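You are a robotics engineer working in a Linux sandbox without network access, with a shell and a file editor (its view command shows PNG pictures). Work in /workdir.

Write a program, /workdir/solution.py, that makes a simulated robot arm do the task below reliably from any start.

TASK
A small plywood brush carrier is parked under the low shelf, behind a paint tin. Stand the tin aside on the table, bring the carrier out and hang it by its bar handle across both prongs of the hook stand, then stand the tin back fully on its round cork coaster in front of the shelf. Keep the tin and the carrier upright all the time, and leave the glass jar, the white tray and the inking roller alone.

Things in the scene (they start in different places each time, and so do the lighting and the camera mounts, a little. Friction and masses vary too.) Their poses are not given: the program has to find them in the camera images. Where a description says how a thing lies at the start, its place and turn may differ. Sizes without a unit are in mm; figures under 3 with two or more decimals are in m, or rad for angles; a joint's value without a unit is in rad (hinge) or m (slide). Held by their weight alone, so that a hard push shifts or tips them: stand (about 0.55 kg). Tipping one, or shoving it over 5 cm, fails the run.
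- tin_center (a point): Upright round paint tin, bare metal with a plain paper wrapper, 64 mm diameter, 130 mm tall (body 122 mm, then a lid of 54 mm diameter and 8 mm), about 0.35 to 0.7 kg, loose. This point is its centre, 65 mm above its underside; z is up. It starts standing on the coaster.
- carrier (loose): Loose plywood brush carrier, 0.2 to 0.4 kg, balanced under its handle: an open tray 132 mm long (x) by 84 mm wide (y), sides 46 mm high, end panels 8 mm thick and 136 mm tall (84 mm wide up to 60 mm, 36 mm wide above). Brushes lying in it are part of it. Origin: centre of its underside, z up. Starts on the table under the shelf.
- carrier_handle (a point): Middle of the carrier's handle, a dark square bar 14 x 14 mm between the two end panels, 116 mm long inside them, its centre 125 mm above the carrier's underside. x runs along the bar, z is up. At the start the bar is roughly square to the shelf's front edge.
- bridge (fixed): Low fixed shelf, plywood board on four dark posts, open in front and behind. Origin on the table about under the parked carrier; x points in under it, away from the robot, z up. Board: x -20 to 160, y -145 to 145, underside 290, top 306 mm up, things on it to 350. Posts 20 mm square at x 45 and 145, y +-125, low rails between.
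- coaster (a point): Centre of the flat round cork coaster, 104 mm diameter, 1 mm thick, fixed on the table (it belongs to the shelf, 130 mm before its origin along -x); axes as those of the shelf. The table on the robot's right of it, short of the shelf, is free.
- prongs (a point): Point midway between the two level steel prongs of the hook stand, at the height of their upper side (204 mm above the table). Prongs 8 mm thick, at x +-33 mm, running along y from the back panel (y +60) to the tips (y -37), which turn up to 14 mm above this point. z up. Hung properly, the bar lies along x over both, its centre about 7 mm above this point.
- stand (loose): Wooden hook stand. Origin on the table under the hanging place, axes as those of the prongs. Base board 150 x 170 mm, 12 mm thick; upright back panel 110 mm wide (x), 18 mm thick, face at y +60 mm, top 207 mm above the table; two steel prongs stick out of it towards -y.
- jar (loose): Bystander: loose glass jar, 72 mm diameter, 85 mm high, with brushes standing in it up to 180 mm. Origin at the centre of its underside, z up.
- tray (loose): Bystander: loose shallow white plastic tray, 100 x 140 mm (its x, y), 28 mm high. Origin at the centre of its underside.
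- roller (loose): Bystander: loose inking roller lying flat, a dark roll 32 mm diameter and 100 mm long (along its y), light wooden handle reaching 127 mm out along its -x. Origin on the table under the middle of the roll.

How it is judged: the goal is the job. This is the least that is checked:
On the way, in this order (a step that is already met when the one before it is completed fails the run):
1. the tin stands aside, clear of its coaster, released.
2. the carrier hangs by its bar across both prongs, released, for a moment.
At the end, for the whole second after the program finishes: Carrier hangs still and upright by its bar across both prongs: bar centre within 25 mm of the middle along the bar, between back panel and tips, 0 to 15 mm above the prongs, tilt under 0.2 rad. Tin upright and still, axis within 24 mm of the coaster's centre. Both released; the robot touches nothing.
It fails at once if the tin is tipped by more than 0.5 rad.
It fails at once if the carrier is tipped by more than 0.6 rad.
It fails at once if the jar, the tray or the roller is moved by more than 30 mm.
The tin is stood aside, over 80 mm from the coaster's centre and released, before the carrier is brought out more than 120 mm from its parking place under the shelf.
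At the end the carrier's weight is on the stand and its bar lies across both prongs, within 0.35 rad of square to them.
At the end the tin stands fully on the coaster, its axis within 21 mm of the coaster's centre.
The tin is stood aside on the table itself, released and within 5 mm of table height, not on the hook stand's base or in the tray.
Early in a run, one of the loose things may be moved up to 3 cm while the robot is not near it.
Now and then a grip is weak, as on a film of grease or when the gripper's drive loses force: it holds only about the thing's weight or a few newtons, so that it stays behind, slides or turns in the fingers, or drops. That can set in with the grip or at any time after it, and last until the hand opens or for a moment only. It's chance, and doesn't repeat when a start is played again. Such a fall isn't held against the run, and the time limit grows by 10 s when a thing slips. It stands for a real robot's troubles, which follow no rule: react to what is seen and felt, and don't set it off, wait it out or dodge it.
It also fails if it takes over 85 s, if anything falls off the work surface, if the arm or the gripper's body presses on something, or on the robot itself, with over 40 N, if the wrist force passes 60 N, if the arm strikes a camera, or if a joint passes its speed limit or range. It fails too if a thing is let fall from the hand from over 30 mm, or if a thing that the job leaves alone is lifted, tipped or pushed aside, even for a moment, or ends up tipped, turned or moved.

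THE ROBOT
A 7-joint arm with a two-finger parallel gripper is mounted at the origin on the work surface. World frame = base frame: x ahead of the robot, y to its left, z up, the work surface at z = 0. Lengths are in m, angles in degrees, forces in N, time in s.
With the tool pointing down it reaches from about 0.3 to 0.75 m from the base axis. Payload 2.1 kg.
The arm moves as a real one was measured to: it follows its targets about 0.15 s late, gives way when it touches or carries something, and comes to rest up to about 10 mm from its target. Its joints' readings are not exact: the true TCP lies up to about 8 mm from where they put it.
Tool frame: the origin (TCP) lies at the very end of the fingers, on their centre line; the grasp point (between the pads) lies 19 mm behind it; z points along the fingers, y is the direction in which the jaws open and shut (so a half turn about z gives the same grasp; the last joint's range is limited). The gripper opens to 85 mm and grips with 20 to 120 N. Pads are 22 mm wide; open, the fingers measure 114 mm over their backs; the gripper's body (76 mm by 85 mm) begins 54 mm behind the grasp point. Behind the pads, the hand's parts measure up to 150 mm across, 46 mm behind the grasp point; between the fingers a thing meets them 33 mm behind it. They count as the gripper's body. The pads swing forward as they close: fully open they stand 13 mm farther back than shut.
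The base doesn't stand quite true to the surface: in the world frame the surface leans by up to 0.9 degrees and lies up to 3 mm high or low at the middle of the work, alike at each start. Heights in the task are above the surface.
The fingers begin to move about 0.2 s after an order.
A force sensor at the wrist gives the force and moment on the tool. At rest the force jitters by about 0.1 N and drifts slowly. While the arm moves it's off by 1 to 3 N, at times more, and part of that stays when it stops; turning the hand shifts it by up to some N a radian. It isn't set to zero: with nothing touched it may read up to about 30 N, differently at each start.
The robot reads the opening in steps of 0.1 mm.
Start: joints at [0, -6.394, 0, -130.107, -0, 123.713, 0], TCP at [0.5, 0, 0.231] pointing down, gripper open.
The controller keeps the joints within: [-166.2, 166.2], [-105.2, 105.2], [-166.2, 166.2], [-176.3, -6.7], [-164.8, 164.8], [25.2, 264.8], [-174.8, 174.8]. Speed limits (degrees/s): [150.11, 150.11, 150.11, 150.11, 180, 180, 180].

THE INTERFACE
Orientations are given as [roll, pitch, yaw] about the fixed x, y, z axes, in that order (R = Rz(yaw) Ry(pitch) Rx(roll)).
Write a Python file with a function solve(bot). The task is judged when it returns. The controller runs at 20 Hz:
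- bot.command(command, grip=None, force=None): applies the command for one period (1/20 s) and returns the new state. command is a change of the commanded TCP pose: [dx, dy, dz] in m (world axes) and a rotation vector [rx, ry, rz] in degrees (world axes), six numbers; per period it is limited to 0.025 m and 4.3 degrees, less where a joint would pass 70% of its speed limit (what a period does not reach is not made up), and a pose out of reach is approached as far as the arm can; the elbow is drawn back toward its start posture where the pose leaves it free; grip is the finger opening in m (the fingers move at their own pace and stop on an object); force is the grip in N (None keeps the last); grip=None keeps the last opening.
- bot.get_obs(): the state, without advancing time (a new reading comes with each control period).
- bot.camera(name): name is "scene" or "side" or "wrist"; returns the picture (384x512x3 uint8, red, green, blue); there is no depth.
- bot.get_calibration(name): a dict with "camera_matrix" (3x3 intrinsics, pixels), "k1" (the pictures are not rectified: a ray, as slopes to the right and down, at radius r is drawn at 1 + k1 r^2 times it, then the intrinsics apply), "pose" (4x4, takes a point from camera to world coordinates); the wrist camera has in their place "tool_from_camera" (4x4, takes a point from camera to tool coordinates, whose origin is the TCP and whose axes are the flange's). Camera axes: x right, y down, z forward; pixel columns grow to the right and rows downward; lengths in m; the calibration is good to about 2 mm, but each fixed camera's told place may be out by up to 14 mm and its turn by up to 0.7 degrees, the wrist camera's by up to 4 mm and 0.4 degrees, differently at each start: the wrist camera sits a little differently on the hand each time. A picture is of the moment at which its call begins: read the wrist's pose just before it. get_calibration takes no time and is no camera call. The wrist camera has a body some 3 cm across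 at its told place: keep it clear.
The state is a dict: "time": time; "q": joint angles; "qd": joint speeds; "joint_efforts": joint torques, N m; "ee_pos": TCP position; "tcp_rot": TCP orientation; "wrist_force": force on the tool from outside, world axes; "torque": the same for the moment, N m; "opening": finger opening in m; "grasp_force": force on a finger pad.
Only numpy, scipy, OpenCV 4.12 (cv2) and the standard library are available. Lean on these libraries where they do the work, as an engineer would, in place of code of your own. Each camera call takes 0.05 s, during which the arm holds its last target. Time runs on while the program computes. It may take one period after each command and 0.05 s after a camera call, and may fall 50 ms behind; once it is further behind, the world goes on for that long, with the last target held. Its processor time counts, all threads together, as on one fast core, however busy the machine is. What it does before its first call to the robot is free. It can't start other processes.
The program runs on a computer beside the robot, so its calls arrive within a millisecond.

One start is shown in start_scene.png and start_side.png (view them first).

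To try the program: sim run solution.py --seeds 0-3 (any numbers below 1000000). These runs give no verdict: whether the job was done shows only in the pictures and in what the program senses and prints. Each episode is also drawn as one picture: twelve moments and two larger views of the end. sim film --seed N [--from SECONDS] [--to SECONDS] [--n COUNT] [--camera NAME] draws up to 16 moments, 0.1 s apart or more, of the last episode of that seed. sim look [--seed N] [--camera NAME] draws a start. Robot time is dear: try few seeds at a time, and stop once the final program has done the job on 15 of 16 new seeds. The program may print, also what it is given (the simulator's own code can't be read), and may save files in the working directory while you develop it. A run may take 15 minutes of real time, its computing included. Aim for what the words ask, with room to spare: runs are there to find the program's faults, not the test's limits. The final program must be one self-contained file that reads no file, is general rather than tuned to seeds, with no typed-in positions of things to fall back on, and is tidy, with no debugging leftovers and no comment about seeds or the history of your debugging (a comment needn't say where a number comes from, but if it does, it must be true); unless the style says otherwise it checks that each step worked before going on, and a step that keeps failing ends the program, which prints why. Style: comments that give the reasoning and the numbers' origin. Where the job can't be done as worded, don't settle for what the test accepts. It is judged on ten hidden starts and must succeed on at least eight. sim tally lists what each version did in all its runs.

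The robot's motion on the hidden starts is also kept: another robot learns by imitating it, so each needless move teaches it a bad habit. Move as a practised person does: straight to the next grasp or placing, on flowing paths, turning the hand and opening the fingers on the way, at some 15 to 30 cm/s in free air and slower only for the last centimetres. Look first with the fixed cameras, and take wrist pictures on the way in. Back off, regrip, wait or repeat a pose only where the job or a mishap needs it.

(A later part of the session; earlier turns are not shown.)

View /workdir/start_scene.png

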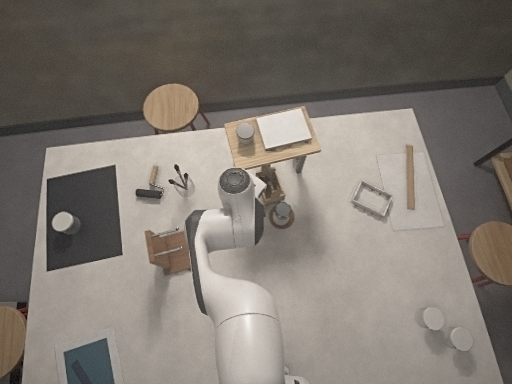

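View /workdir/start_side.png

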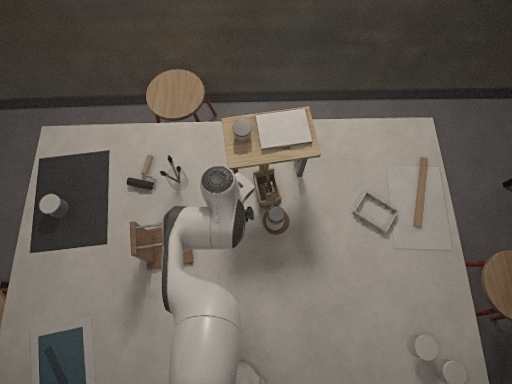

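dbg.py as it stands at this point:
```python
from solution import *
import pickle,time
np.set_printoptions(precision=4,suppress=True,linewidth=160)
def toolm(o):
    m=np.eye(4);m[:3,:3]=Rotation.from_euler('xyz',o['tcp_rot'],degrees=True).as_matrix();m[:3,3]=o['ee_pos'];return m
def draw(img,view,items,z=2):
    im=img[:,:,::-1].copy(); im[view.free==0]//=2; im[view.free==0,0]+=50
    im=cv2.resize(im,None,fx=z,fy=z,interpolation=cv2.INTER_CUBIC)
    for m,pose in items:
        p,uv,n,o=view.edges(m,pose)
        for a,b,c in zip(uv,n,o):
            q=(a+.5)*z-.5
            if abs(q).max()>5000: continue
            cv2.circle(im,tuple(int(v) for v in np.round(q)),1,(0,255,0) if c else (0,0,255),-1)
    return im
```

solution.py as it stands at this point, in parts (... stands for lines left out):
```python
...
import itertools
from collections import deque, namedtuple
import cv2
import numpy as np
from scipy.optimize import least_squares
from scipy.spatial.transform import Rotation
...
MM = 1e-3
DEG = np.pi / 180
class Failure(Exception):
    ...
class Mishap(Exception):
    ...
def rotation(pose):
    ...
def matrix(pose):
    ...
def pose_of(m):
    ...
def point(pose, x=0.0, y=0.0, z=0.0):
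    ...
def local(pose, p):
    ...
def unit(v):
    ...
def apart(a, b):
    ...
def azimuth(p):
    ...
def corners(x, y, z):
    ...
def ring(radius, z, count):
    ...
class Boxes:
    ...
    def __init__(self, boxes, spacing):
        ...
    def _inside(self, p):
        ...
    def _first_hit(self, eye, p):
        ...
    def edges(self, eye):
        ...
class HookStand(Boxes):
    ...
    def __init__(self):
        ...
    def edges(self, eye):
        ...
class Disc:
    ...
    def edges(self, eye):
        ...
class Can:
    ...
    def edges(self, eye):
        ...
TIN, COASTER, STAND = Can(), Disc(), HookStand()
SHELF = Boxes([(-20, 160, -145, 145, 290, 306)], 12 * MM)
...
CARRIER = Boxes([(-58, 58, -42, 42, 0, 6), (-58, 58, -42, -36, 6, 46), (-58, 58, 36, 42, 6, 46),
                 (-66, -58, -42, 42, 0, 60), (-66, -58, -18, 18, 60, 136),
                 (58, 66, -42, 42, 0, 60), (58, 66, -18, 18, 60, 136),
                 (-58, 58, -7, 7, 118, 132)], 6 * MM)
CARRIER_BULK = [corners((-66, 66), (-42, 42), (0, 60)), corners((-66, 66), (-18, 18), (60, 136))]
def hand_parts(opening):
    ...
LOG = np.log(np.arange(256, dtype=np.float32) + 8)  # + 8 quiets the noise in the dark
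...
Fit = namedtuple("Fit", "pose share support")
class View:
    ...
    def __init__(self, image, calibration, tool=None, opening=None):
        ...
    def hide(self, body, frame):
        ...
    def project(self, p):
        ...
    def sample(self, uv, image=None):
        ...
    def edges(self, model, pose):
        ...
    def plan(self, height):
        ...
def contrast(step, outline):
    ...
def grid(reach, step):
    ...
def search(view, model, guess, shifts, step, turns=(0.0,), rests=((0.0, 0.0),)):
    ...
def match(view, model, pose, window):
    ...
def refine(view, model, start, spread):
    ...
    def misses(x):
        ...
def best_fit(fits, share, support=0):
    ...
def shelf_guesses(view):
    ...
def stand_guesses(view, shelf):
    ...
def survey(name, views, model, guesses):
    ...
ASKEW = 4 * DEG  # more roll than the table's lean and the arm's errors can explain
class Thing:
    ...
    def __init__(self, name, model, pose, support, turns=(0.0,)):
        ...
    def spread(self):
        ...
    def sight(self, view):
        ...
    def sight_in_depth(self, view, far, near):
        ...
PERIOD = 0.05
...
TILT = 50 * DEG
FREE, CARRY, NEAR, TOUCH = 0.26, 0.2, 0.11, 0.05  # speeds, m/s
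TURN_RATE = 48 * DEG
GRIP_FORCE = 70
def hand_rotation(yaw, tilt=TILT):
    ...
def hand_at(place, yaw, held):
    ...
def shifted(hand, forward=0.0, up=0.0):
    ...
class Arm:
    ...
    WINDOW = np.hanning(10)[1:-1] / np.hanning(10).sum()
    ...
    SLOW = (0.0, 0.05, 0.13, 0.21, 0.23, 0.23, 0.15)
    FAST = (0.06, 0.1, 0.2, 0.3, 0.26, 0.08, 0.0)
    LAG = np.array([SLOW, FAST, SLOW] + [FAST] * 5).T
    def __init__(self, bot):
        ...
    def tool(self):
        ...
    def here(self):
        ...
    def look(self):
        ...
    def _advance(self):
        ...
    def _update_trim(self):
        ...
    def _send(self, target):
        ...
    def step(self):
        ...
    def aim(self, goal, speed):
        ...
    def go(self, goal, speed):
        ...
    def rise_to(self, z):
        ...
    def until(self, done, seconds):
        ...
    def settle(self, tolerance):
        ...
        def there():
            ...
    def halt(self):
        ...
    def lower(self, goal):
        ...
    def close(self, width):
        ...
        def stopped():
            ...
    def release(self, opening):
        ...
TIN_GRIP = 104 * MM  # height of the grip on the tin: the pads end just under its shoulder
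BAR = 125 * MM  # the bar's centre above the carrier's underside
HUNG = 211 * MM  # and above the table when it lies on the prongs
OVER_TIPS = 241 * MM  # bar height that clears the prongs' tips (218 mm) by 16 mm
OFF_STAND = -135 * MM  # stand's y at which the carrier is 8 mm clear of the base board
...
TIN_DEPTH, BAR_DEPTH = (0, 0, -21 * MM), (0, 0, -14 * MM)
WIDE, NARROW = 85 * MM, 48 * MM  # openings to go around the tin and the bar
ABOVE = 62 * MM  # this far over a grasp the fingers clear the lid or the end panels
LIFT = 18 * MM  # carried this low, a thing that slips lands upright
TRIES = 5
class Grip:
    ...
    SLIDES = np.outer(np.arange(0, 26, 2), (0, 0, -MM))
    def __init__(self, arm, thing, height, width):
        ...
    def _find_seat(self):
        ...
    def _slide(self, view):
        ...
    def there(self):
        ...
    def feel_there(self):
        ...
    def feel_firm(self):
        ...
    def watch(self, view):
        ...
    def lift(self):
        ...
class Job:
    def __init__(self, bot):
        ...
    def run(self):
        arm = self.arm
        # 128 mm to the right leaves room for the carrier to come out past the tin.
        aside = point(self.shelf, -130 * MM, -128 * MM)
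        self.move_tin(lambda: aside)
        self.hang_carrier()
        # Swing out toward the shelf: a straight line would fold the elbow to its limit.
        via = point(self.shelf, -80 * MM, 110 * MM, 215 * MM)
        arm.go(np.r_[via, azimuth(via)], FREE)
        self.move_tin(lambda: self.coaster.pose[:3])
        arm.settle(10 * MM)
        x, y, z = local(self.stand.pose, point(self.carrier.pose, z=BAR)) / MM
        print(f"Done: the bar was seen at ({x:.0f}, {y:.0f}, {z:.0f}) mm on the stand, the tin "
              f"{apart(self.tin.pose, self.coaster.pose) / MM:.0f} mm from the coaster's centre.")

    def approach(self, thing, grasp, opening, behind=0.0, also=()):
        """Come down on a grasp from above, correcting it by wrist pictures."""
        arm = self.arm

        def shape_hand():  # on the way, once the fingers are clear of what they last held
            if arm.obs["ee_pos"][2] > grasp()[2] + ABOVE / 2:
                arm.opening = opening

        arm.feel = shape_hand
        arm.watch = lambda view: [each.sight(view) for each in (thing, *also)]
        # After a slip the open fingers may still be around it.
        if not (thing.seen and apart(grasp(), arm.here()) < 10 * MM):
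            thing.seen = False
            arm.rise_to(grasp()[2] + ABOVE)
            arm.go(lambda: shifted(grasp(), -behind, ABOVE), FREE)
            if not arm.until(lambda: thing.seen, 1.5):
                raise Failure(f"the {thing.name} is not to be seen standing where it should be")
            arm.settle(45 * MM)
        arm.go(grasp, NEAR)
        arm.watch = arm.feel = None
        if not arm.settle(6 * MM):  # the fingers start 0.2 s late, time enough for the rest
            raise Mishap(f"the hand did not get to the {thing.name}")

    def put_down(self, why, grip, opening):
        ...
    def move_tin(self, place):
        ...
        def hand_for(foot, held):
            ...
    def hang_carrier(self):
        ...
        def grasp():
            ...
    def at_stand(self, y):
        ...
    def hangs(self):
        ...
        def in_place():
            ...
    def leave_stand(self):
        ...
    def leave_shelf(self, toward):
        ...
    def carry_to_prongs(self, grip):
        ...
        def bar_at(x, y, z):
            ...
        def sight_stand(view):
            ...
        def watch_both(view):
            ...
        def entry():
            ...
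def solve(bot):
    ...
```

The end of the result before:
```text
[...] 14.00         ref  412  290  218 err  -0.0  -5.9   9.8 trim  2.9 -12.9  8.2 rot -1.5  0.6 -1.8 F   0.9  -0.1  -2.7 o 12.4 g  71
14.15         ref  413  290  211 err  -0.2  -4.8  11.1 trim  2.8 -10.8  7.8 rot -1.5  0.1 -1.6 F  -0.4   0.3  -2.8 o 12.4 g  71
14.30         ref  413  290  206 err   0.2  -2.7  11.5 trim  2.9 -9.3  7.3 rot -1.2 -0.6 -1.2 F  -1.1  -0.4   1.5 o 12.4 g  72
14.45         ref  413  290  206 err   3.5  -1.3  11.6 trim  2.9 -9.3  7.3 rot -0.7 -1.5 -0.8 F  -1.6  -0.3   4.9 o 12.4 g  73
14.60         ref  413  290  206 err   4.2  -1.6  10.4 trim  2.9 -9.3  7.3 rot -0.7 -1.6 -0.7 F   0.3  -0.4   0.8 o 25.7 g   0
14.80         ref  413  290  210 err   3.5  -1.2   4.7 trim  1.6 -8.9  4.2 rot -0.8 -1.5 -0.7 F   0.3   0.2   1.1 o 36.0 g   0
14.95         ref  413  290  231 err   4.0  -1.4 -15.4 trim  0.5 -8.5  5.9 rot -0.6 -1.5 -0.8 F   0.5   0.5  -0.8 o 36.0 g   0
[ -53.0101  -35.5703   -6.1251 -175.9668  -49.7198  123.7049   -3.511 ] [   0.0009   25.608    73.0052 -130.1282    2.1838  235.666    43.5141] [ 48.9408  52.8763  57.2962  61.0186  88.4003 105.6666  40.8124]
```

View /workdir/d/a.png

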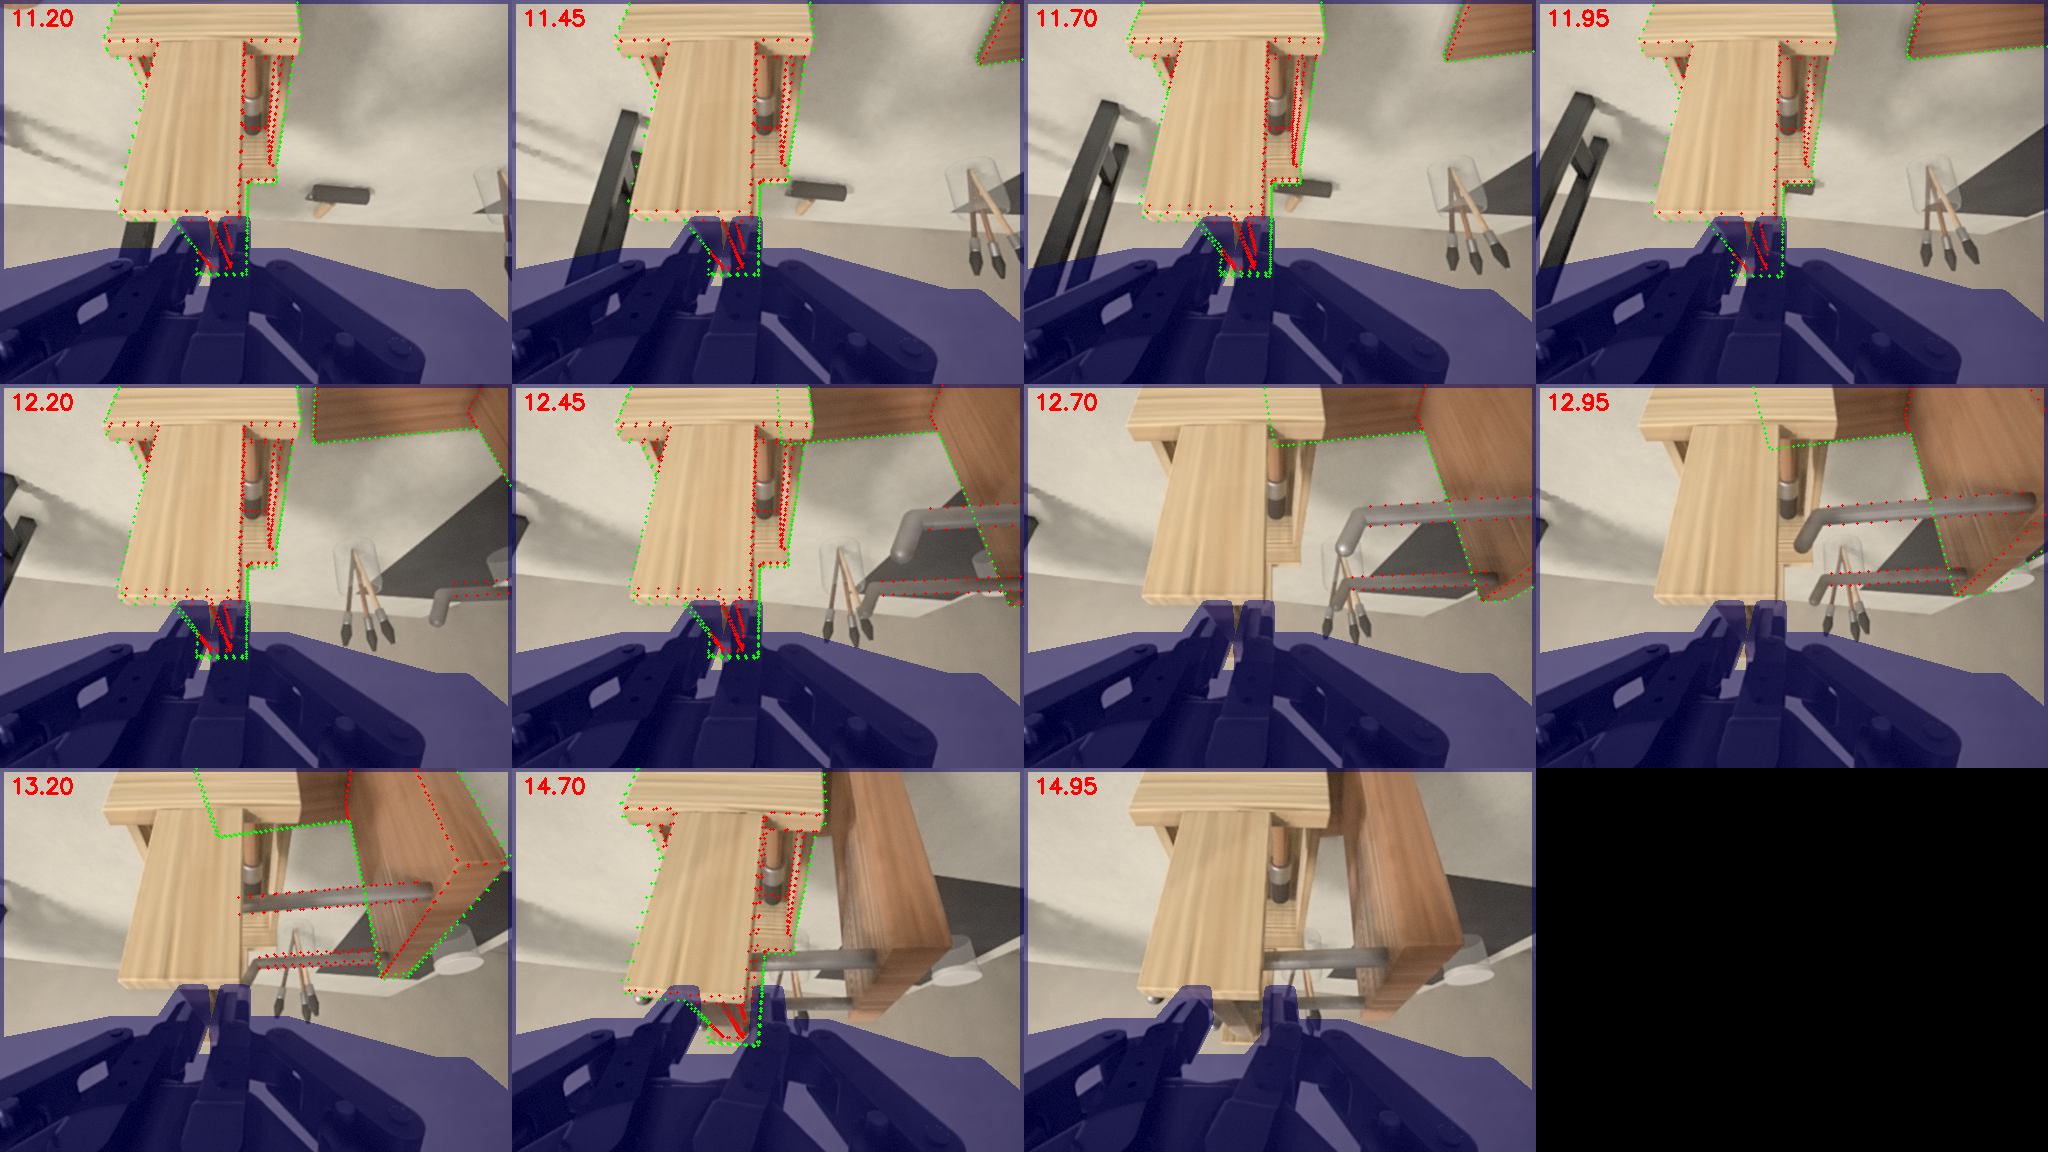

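```bash
cd /workdir && python3 - <<'E'
from dbg import *
import glob,os
R=pickle.load(open('d/r1201170.pkl','rb'))
for o in R['log'][::4]:
    if 9.5<o['time']<19: print('%.1f'%o['time'],(o['ee_pos']*1e3).round(),'yaw %.0f'%(o['ref'][3]/DEG),np.round(o['q']))
for f in sorted(glob.glob('d/r*.pkl'),key=os.path.getmtime):
    L=pickle.load(open(f,'rb'))['log']; o=min(L,key=lambda o:o['q'][3]); print(f,'%.1f'%o['time'],(o['ee_pos']*1e3).round(),'yaw %.0f'%(o['ref'][3]/DEG),np.round(o['q']))
E
ls
```

```text
9.7 [ 592. -250.  139.] yaw -7 [ -51.   24.   15. -140.  -36.  214.    7.]
9.9 [ 577. -244.  135.] yaw -7 [ -52.   23.   15. -142.  -36.  214.    6.]
10.2 [ 535. -222.  134.] yaw -6 [ -53.   18.   15. -151.  -36.  217.    5.]
10.4 [ 517. -184.  146.] yaw -3 [ -52.   13.   17. -157.  -35.  219.    4.]
10.7 [ 517. -131.  160.] yaw -1 [ -48.    8.   20. -161.  -31.  219.    4.]
10.9 [512. -85. 171.] yaw 2 [ -44.    4.   22. -165.  -27.  219.    4.]
11.2 [510. -36. 185.] yaw 5 [ -40.   -1.   25. -167.  -24.  219.    6.]
11.4 [507.  13. 196.] yaw 7 [ -36.   -5.   28. -169.  -21.  216.    9.]
11.7 [503.  62. 208.] yaw 10 [ -31.  -10.   32. -169.  -19.  212.   14.]
11.9 [496. 105. 216.] yaw 12 [ -28.  -13.   35. -169.  -16.  210.   17.]
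12.2 [481. 158. 223.] yaw 13 [ -24.  -18.   41. -170.  -12.  206.   21.]
12.4 [464. 198. 230.] yaw 13 [ -20.  -23.   46. -170.   -8.  202.   26.]
12.7 [452. 217. 237.] yaw 12 [ -18.  -27.   49. -170.   -5.  198.   29.]
12.9 [439. 235. 243.] yaw 12 [ -14.  -30.   50. -170.   -3.  195.   32.]
13.2 [425. 254. 246.] yaw 12 [ -12.  -33.   53. -169.   -2.  192.   35.]
13.4 [415. 280. 247.] yaw 12 [ -12.  -35.   57. -168.   -0.  189.   39.]
13.7 [408. 293. 244.] yaw 12 [ -12.  -36.   59. -167.    1.  189.   41.]
13.8 [410. 287. 235.] yaw 13 [ -15.  -36.   62. -167.    1.  189.   41.]
14.1 [412. 284. 226.] yaw 13 [ -18.  -36.   65. -167.    1.  190.   42.]
14.2 [412. 286. 217.] yaw 13 [ -21.  -35.   69. -167.    1.  193.   43.]
14.4 [416. 288. 217.] yaw 13 [ -25.  -35.   72. -168.    1.  196.   43.]
14.7 [417. 288. 215.] yaw 13 [ -25.  -35.   73. -168.    1.  197.   43.]
14.9 [416. 288. 214.] yaw 13 [ -26.  -35.   73. -168.    1.  197.   44.]
15.2 [421. 291. 244.] yaw 13 [ -20.  -35.   65. -167.    1.  195.   42.]
15.3 [421. 283. 263.] yaw 10 [ -11.  -35.   55. -167.   -0.  190.   40.]
15.6 [428. 230. 253.] yaw 7 [ -10.  -35.   48. -171.   -2.  190.   37.]
15.8 [436. 177. 248.] yaw 4 [ -10.  -35.   41. -174.   -3.  191.   34.]
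15.9 [446. 130. 248.] yaw 1 [ -13.  -35.   36. -175.   -5.  193.   30.]
16.1 [459.  80. 244.] yaw -2 [ -18.  -32.   33. -176.   -8.  197.   27.]
16.4 [470.  31. 236.] yaw -6 [ -24.  -27.   29. -175.   -9.  201.   23.]
16.6 [486. -17. 232.] yaw -9 [ -29.  -21.   26. -173.  -11.  204.   18.]
16.8 [504. -80. 225.] yaw -13 [ -34.  -14.   22. -169.  -12.  206.   14.]
17.1 [ 511. -140.  212.] yaw -19 [ -38.   -7.   19. -165.  -13.  208.   10.]
17.3 [ 492. -198.  197.] yaw -26 [ -42.   -3.   15. -165.  -11.  211.    7.]
17.6 [ 472. -258.  186.] yaw -32 [ -44.    0.   12. -164.   -7.  213.    5.]
17.8 [ 451. -317.  171.] yaw -38 [ -45.    5.    8. -161.   -5.  215.    3.]
18.1 [ 442. -354.  154.] yaw -39 [ -46.   10.    6. -158.   -3.  217.    1.]
18.3 [ 441. -354.  138.] yaw -39 [ -46.   14.    6. -158.   -1.  221.    1.]
18.5 [ 439. -350.  117.] yaw -39 [ -45.   18.    6. -157.   -0.  224.   -0.]
18.7 [ 439. -353.   99.] yaw -39 [ -44.   22.    5. -156.    0.  227.   -1.]
18.9 [ 441. -355.   95.] yaw -39 [ -44.   24.    5. -155.    0.  229.   -1.]
d/r1194550.pkl 1.9 [476. -85. 164.] yaw -11 [ -12.   -5.    2. -172.   -1.  213.    0.]
d/r1200163.pkl 10.8 [496.  85. 214.] yaw 0 [  12.   -7.   17. -166.   44.  212.  -17.]
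d/r1167458.pkl 1.9 [483. -65. 170.] yaw -8 [ -10.   -7.    2. -171.   -1.  209.    0.]
d/r1197258.pkl 16.3 [ 455. -162.  163.] yaw -21 [  26.   -0.  -48. -173.   -4.  221.    2.]
d/r1212099.pkl 1.8 [ 522. -143.  172.] yaw -17 [ -11.   -0.   -5. -161.   -1.  205.   -1.]
d/r1186505.pkl 14.9 [521.  61. 236.] yaw -1 [ -33.  -17.   40. -166.   -8.  202.   19.]
d/r1203518.pkl 11.5 [520. 128. 206.] yaw 12 [  -9.   -4.   27. -165.   10.  212.   -2.]
d/r1167885.pkl 11.6 [501. 150. 220.] yaw 7 [  22.   -5.   14. -162.   48.  212.  -22.]
d/r1181184.pkl 15.9 [502. 115. 244.] yaw 1 [ -28.  -23.   44. -168.   -6.  199.   24.]
d/r1165804.pkl 1.8 [538. -55. 168.] yaw -6 [  -3.    2.   -3. -162.   -0.  209.   -0.]
d/r1190120.pkl 1.7 [ 524. -147.  174.] yaw -17 [  -9.    0.   -7. -161.   -1.  206.   -0.]
d/r1191785.pkl 25.9 [ 500. -201.  138.] yaw -22 [ -20.   11.   -2. -162.   -0.  222.    0.]
d/r1201170.pkl 16.1 [455.  92. 246.] yaw -2 [ -17.  -33.   33. -176.   -7.  196.   28.]
d
dbg.py
dev.py
fa.py
fb.py
fb.tail
fc.py
fc.tail
fits.py
k2.py
k3.py
k4.py
k5.py
k6.py
k7.py
kin.py
ksim.py
lg.py
mot.py
mot0.py
pics
plot.py
probe.py
solution.py
start_scene.png
start_side.png
t1.py
t10.py
t11.py
t12.py
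t13.py
t14.py
t15.py
t2.py
t3.py
t4.py
t5.py
t6.py
t7.py
t8.py
t9.py
try0.py
vis.py
wrap.py
```

```bash
cd /workdir && python3 - <<'E'
s=open('solution.py').read()
old=s[s.index("        # Swing out toward the shelf"):s.index("        self.move_tin(lambda: self.coaster.pose[:3])")]
s=s.replace(old,"""        self.swing_to(point(self.shelf, -80 * MM, 110 * MM, 215 * MM))
""")
s=s.replace("""    def approach(self, thing""","""    def swing_to(self, place):
        \"\"\"Go round the base in an arc: the chord would fold the elbow to its limit, which
        the leaning hand meets about 0.46 m from the base.\"\"\"
        start, end = self.arm.here(), np.r_[place, azimuth(place)]
        middle = (start + end) / 2
        middle[:2] *= max(1, 0.54 / np.hypot(*middle[:2]))
        self.arm.go(middle, FREE)
        self.arm.go(end, FREE)

    def approach(self, thing""")
open('solution.py','w').write(s)
E
sed -n '/def run/,/def approach/p' solution.py; cat solution.py wrap.py > dev.py; sim run dev.py --seeds 111; python3 - <<'E'
import pickle,numpy as np
R=pickle.load(open('/workdir/d/r1201170.pkl','rb'))
print([ (round(o['time'],1),round(o['q'][3])) for o in R['log'][::6]])
E
```

```text
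    def run(self):
        arm = self.arm
        # 128 mm to the right leaves room for the carrier to come out past the tin.
        aside = point(self.shelf, -130 * MM, -128 * MM)
        self.move_tin(lambda: aside)
        self.hang_carrier()
        self.swing_to(point(self.shelf, -80 * MM, 110 * MM, 215 * MM))
        self.move_tin(lambda: self.coaster.pose[:3])
        arm.settle(10 * MM)
        x, y, z = local(self.stand.pose, point(self.carrier.pose, z=BAR)) / MM
        print(f"Done: the bar was seen at ({x:.0f}, {y:.0f}, {z:.0f}) mm on the stand, the tin "
              f"{apart(self.tin.pose, self.coaster.pose) / MM:.0f} mm from the coaster's centre.")

    def swing_to(self, place):
        """Go round the base in an arc: the chord would fold the elbow to its limit, which
        the leaning hand meets about 0.46 m from the base."""
        start, end = self.arm.here(), np.r_[place, azimuth(place)]
        middle = (start + end) / 2
        middle[:2] *= max(1, 0.54 / np.hypot(*middle[:2]))
        self.arm.go(middle, FREE)
        self.arm.go(end, FREE)

    def approach(self, thing, grasp, opening, behind=0.0, also=()):
seed 111: ran (24.4 s, 0.35 s of it while the program computed)
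  peaks (forces smoothed over 0.04 s; joint_speed as a share of its limit): {'wrist_N': 5.55, 'joint_speed': 0.63}
  printed:
    tin off 1.3; hang True [  5.  -9. 209.] yaw -10 r 0.496
    tin off 0.9; Done: the bar was seen at (5, -9, 209) mm on the stand, the tin 1 mm from the coaster's centre.
    rec 1201170 q4min -170.1 q3 73 q5 50 qdmax 106
    slide max 2.2 share min 0.86
seed 111 drawn, picture: /workdir/pics/film_55_111.png
1 run
[(0.6, -130), (0.9, -133), (1.3, -154), (1.6, -168), (2.0, -169), (2.4, -166), (2.7, -164), (3.0, -164), (3.4, -164), (3.6, -164), (4.0, -165), (4.3, -165), (4.8, -160), (5.0, -157), (5.3, -156), (5.7, -155), (6.0, -155), (6.3, -155), (6.7, -158), (7.0, -158), (7.5, -146), (7.8, -142), (8.2, -140), (8.4, -139), (8.8, -139), (9.1, -139), (9.4, -139), (9.8, -141), (10.2, -151), (10.6, -160), (10.9, -165), (11.3, -168), (11.7, -169), (12.1, -169), (12.4, -170), (12.8, -170), (13.2, -170), (13.5, -167), (13.8, -167), (14.1, -167), (14.4, -167), (14.7, -167), (15.1, -167), (15.4, -167), (15.7, -169), (16.0, -168), (16.3, -165), (16.6, -166), (16.9, -166), (17.3, -165), (17.7, -164), (18.1, -160), (18.4, -158), (18.8, -156), (19.1, -155), (19.4, -155), (19.7, -155), (20.0, -155), (20.4, -157), (20.8, -161), (21.1, -165), (21.4, -165), (21.7, -164), (22.0, -163), (22.4, -162), (22.6, -163), (22.9, -166)]
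```

```bash
cd /workdir && sim run solution.py --seeds 200-203 | grep -v drawn
```

```text
seed 200: ran (23.92 s, 0.38 s of it while the program computed)
  peaks (forces smoothed over 0.04 s; joint_speed as a share of its limit): {'wrist_N': 5.29, 'joint_speed': 0.68}
  printed:
    Done: the bar was seen at (1, -9, 210) mm on the stand, the tin 6 mm from the coaster's centre.
seed 201: ran (23.52 s, 0.42 s of it while the program computed)
  peaks (forces smoothed over 0.04 s; joint_speed as a share of its limit): {'wrist_N': 4.69, 'joint_speed': 0.57}
  printed:
    Done: the bar was seen at (5, -10, 207) mm on the stand, the tin 2 mm from the coaster's centre.
seed 202: ran (23.29 s, 0.44 s of it while the program computed)
  peaks (forces smoothed over 0.04 s; joint_speed as a share of its limit): {'wrist_N': 5.87, 'joint_speed': 0.57}
  printed:
    Done: the bar was seen at (5, -9, 208) mm on the stand, the tin 3 mm from the coaster's centre.
seed 203: ran (27.22 s, 0.33 s of it while the program computed)
  peaks (forces smoothed over 0.04 s; joint_speed as a share of its limit): {'wrist_N': 5.78, 'joint_speed': 0.59}
  printed:
    Mishap at 19.8 s: the grip on the tin went slack
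    Done: the bar was seen at (3, -6, 210) mm on the stand, the tin 4 mm from the coaster's centre.
4 run
```

```bash
cd /workdir && sim run solution.py --seeds 204-207 | grep -v drawn
```

```text
seed 204: ran (23.02 s, 0.42 s of it while the program computed)
  peaks (forces smoothed over 0.04 s; joint_speed as a share of its limit): {'wrist_N': 7.11, 'joint_speed': 0.71}
  printed:
    Done: the bar was seen at (2, -7, 215) mm on the stand, the tin 4 mm from the coaster's centre.
seed 205: ran (23.19 s, 0.39 s of it while the program computed)
  peaks (forces smoothed over 0.04 s; joint_speed as a share of its limit): {'wrist_N': 4.78, 'joint_speed': 0.56}
  printed:
    Done: the bar was seen at (4, -10, 211) mm on the stand, the tin 3 mm from the coaster's centre.
seed 206: ran (23.63 s, 0.33 s of it while the program computed)
  peaks (forces smoothed over 0.04 s; joint_speed as a share of its limit): {'wrist_N': 6.19, 'joint_speed': 0.57}
  printed:
    Done: the bar was seen at (1, -6, 210) mm on the stand, the tin 7 mm from the coaster's centre.
seed 207: ran (22.46 s, 0.31 s of it while the program computed)
  peaks (forces smoothed over 0.04 s; joint_speed as a share of its limit): {'wrist_N': 5.49, 'joint_speed': 0.61}
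  printed:
    Done: the bar was seen at (3, -8, 211) mm on the stand, the tin 4 mm from the coaster's centre.
4 run
```

```bash
cd /workdir && sim run solution.py --seeds 208-211 | grep -v drawn
```

```text
seed 208: ran (23.52 s, 0.37 s of it while the program computed)
  peaks (forces smoothed over 0.04 s; joint_speed as a share of its limit): {'wrist_N': 6.7, 'joint_speed': 0.56}
  printed:
    Done: the bar was seen at (5, -8, 209) mm on the stand, the tin 5 mm from the coaster's centre.
seed 209: ran (25.47 s, 0.42 s of it while the program computed)
  peaks (forces smoothed over 0.04 s; joint_speed as a share of its limit): {'wrist_N': 6.57, 'joint_speed': 0.59}
  printed:
    Mishap at 3.2 s: the grip on the tin went slack
    Done: the bar was seen at (-2, -7, 213) mm on the stand, the tin 5 mm from the coaster's centre.
seed 210: ran (26.36 s, 0.31 s of it while the program computed)
  peaks (forces smoothed over 0.04 s; joint_speed as a share of its limit): {'wrist_N': 4.51, 'joint_speed': 0.63}
  printed:
    Mishap at 8.7 s: the grip on the carrier went slack
    Done: the bar was seen at (-3, -7, 216) mm on the stand, the tin 3 mm from the coaster's centre.
seed 211: ran (23.63 s, 0.33 s of it while the program computed)
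  peaks (forces smoothed over 0.04 s; joint_speed as a share of its limit): {'wrist_N': 7.38, 'joint_speed': 0.61}
  printed:
    Done: the bar was seen at (2, -9, 209) mm on the stand, the tin 6 mm from the coaster's centre.
4 run
```

```bash
cd /workdir && sim run solution.py --seeds 212-215 | grep -v drawn; sim tally | tail -6; python3 - <<'E'
import cv2,glob,numpy as np
for k,rng in enumerate((range(200,208),range(208,216))):
    t=[]
    for s in rng:
        im=cv2.imread(glob.glob('pics/film_*_%d.png'%s)[-1])[675:]
        w=cv2.resize(im[:260,130:430],None,fx=1.5,fy=1.5); sd=cv2.resize(im[120:380,660:1100],None,fx=1.5,fy=1.5,interpolation=cv2.INTER_CUBIC)
        x=np.hstack([w[:,45:-45],sd]); cv2.putText(x,str(s),(5,25),0,.8,(0,0,255),2); t.append(x)
    cv2.imwrite('d/end%d.png'%k,np.vstack([np.hstack(t[i:i+2]) for i in range(0,8,2)]))
E
```

View /workdir/d/end0.png

View /workdir/d/end1.png

```text
seed 212: ran (23.18 s, 0.43 s of it while the program computed)
  peaks (forces smoothed over 0.04 s; joint_speed as a share of its limit): {'wrist_N': 6.66, 'joint_speed': 0.6}
  printed:
    Done: the bar was seen at (5, -9, 212) mm on the stand, the tin 2 mm from the coaster's centre.
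seed 213: ran (22.54 s, 0.34 s of it while the program computed)
  peaks (forces smoothed over 0.04 s; joint_speed as a share of its limit): {'wrist_N': 5.46, 'joint_speed': 0.59}
  printed:
    Done: the bar was seen at (3, -9, 211) mm on the stand, the tin 5 mm from the coaster's centre.
seed 214: ran (24.76 s, 0.26 s of it while the program computed)
  peaks (forces smoothed over 0.04 s; joint_speed as a share of its limit): {'wrist_N': 7.37, 'joint_speed': 0.58}
  printed:
    Done: the bar was seen at (4, -6, 208) mm on the stand, the tin 6 mm from the coaster's centre.
seed 215: ran (23.83 s, 0.38 s of it while the program computed)
  peaks (forces smoothed over 0.04 s; joint_speed as a share of its limit): {'wrist_N': 4.99, 'joint_speed': 0.58}
  printed:
    Done: the bar was seen at (-4, -7, 214) mm on the stand, the tin 1 mm from the coaster's centre.
4 run
version 13, fc.py: 1 runs, on seeds 3; peak wrist force 8 N, highest fall 6 mm, largest shift of a thing to be left alone 0 mm
version 14, solution.py: 12 runs, on seeds 100-111; peak wrist force 8 N, highest fall 2 mm, largest shift of a thing to be left alone 0 mm
version 15, dev.py: 1 runs, on seeds 111; peak wrist force 6 N, highest fall 0 mm, largest shift of a thing to be left alone 0 mm
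version 16, dev.py: 1 runs, on seeds 111; peak wrist force 6 N, highest fall 0 mm, largest shift of a thing to be left alone 0 mm
version 17, dev.py: 1 runs, on seeds 111; peak wrist force 6 N, highest fall 0 mm, largest shift of a thing to be left alone 0 mm
version 18, solution.py as it stands: 16 runs, on seeds 200-215; peak wrist force 7 N, highest fall 0 mm, largest shift of a thing to be left alone 0 mm
```

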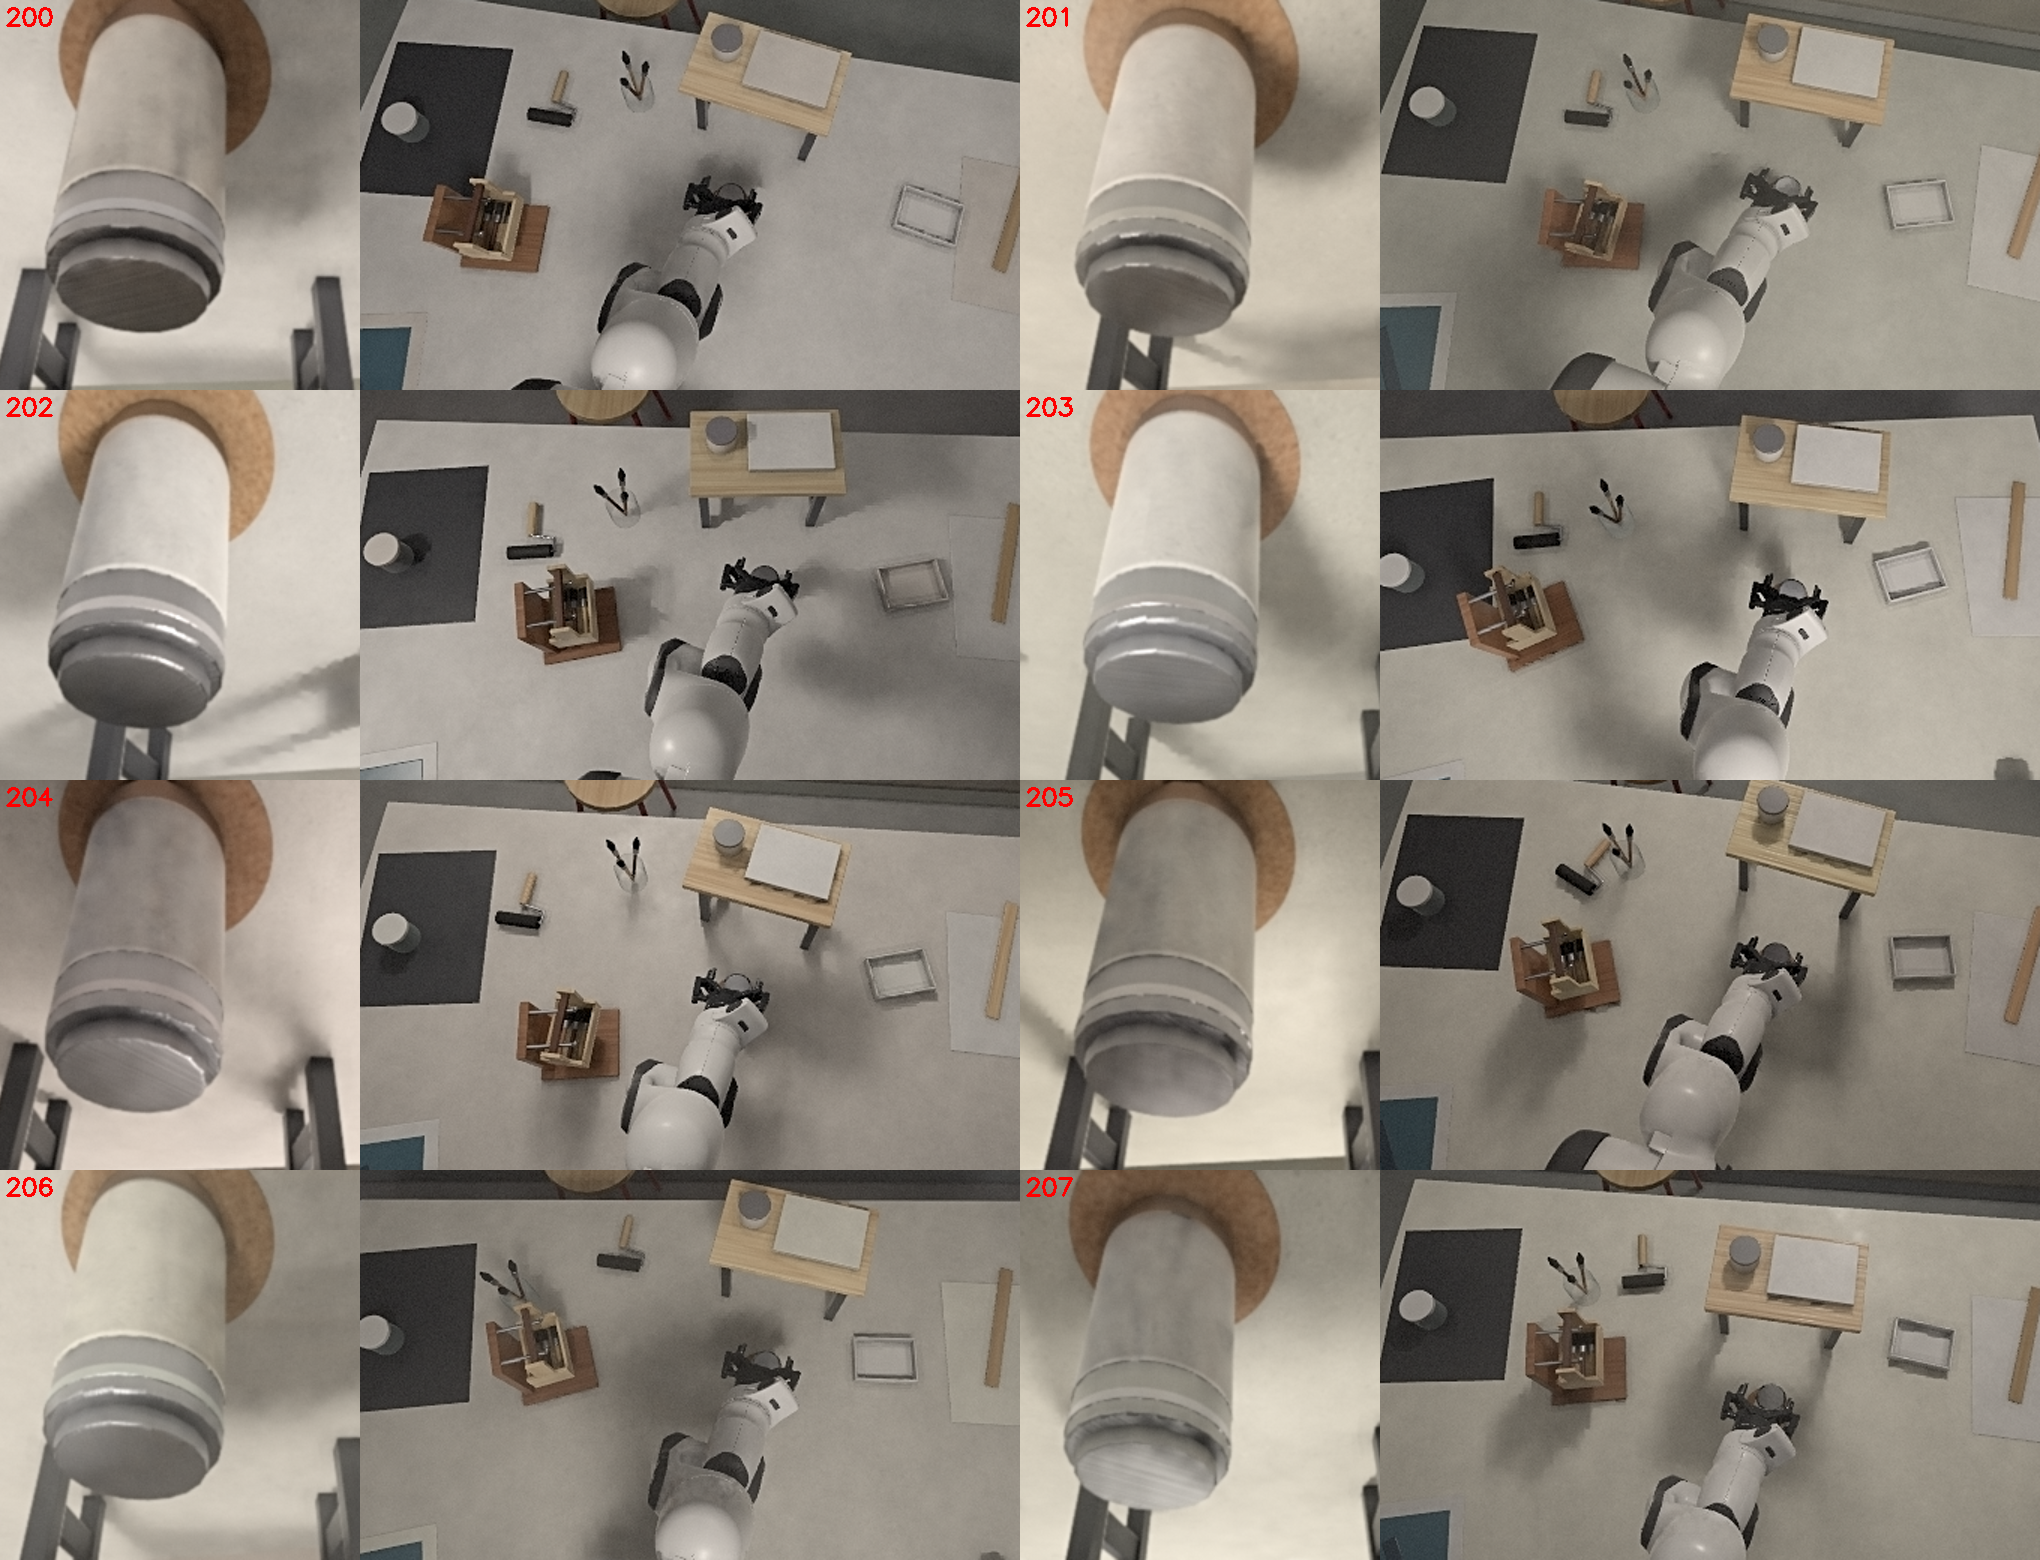

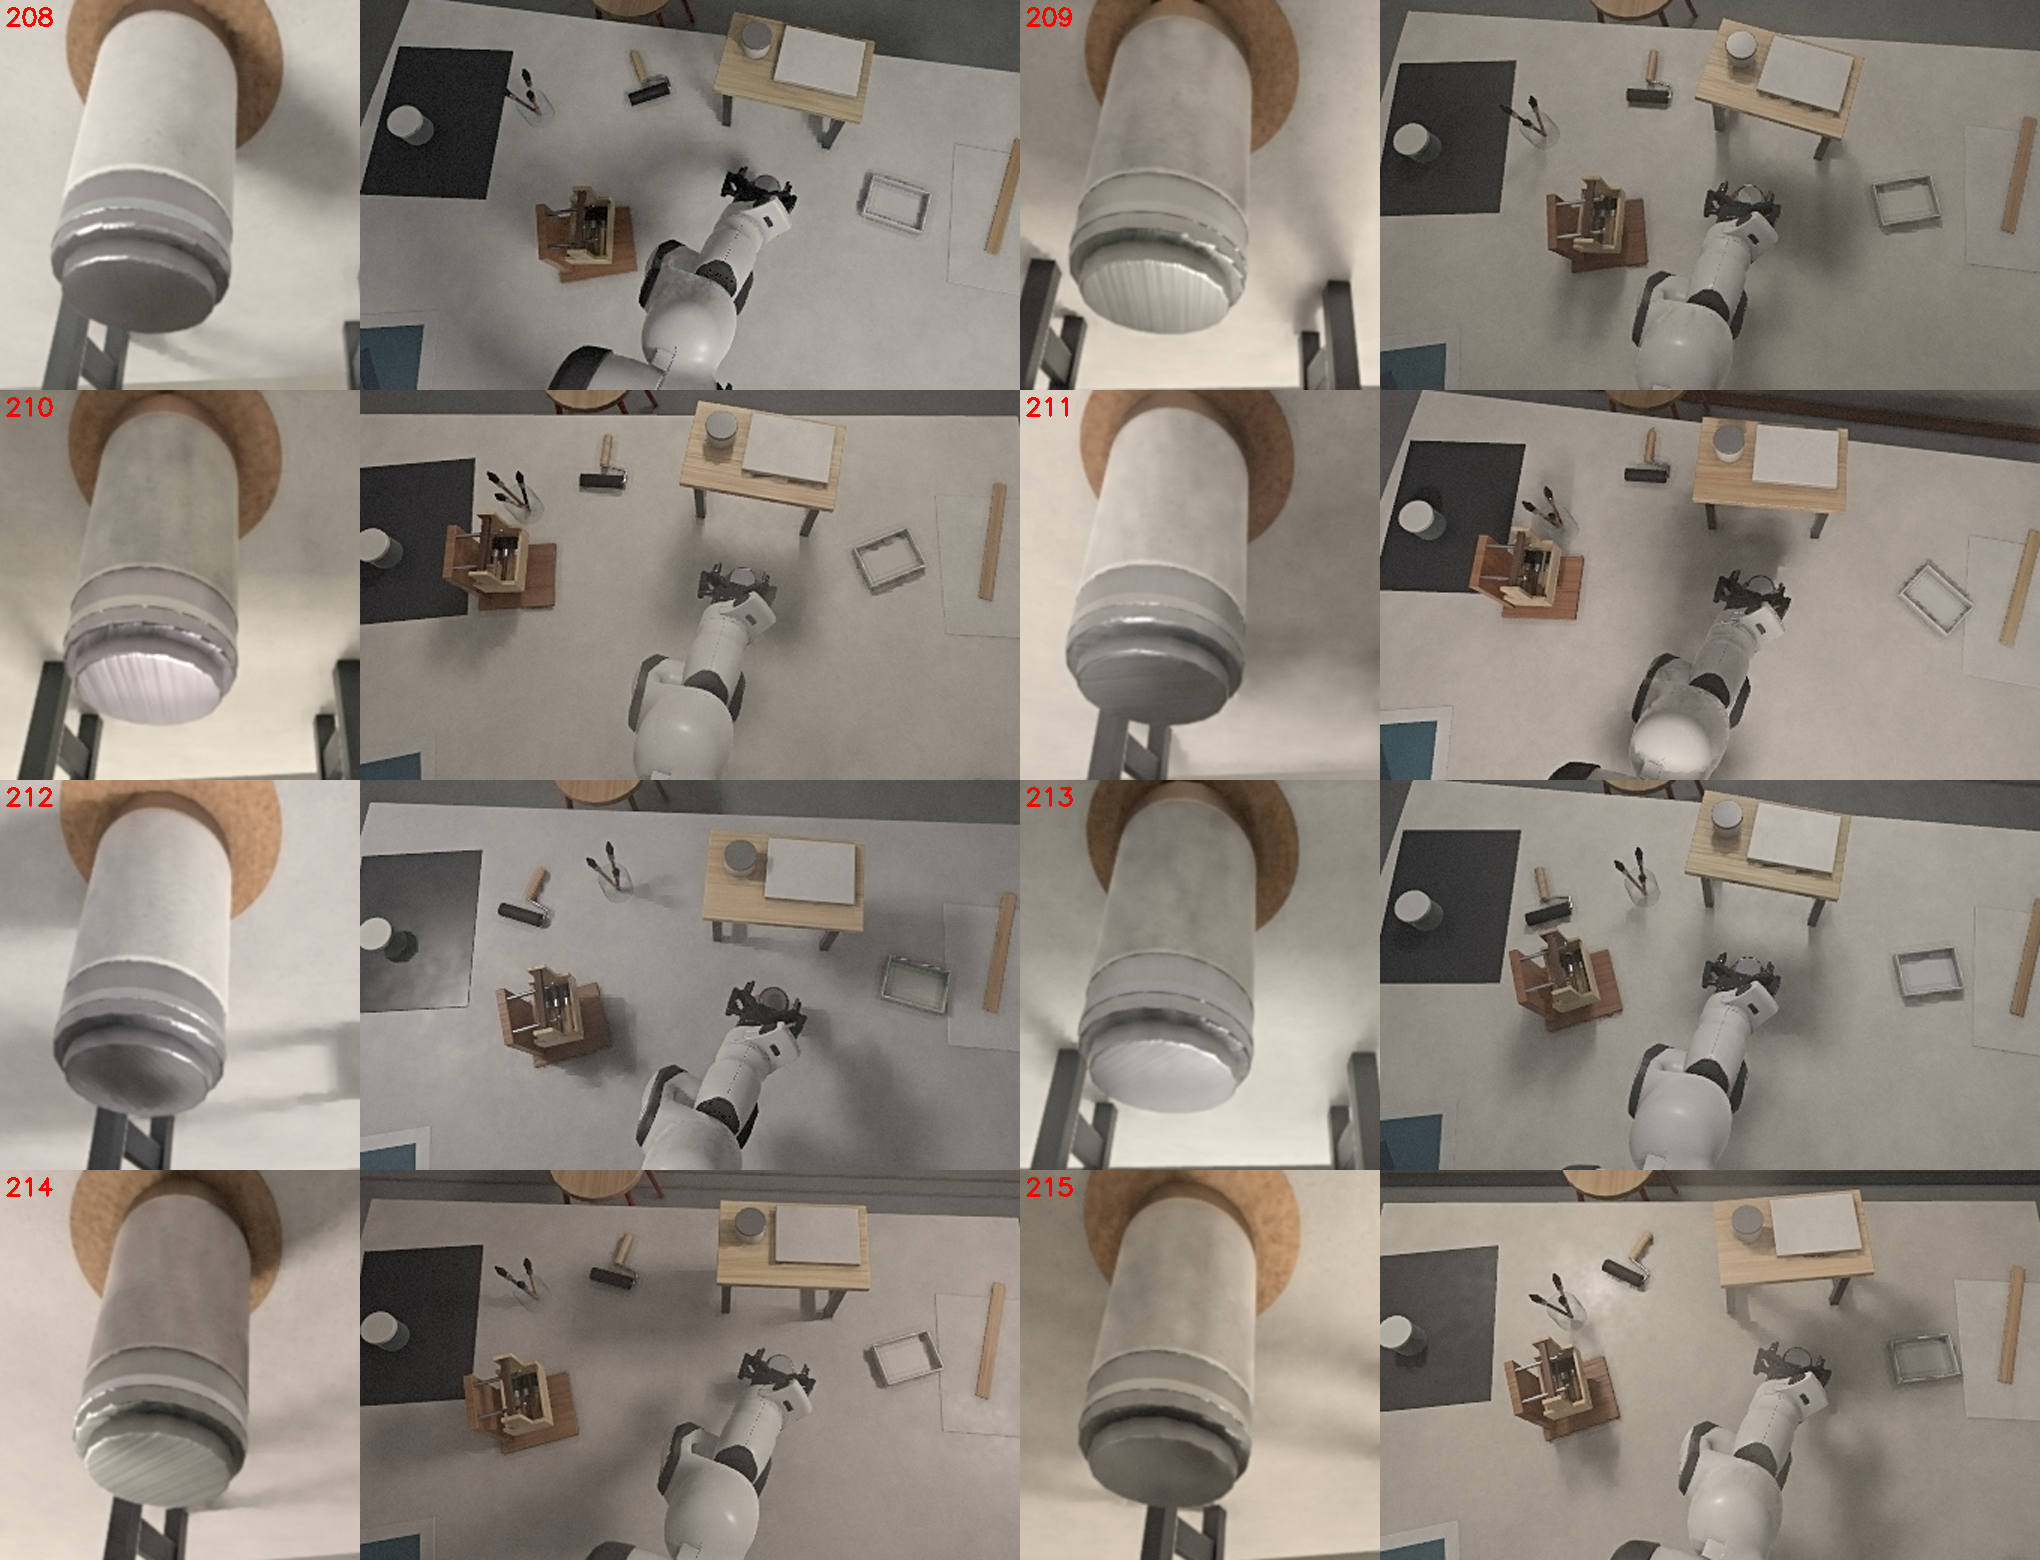

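```bash
cd /workdir && grep -niE "seed|debug|open\(|pickle|TODO" solution.py; grep -n "^import\|^from\|print(" solution.py; wc -l solution.py; sim tally | tail -1
```

```text
7:import itertools
8:from collections import deque, namedtuple
10:import cv2
11:import numpy as np
12:from scipy.optimize import least_squares
13:from scipy.spatial.transform import Rotation
725:        print(f"Done: the bar was seen at ({x:.0f}, {y:.0f}, {z:.0f}) mm on the stand, the tin "
763:        print(f"Mishap at {arm.obs['time']:.1f} s: {why}")
955:        print(f"Stopped: {why}")
955 solution.py
version 18, solution.py as it stands: 16 runs, on seeds 200-215; peak wrist force 7 N, highest fall 0 mm, largest shift of a thing to be left alone 0 mm
```

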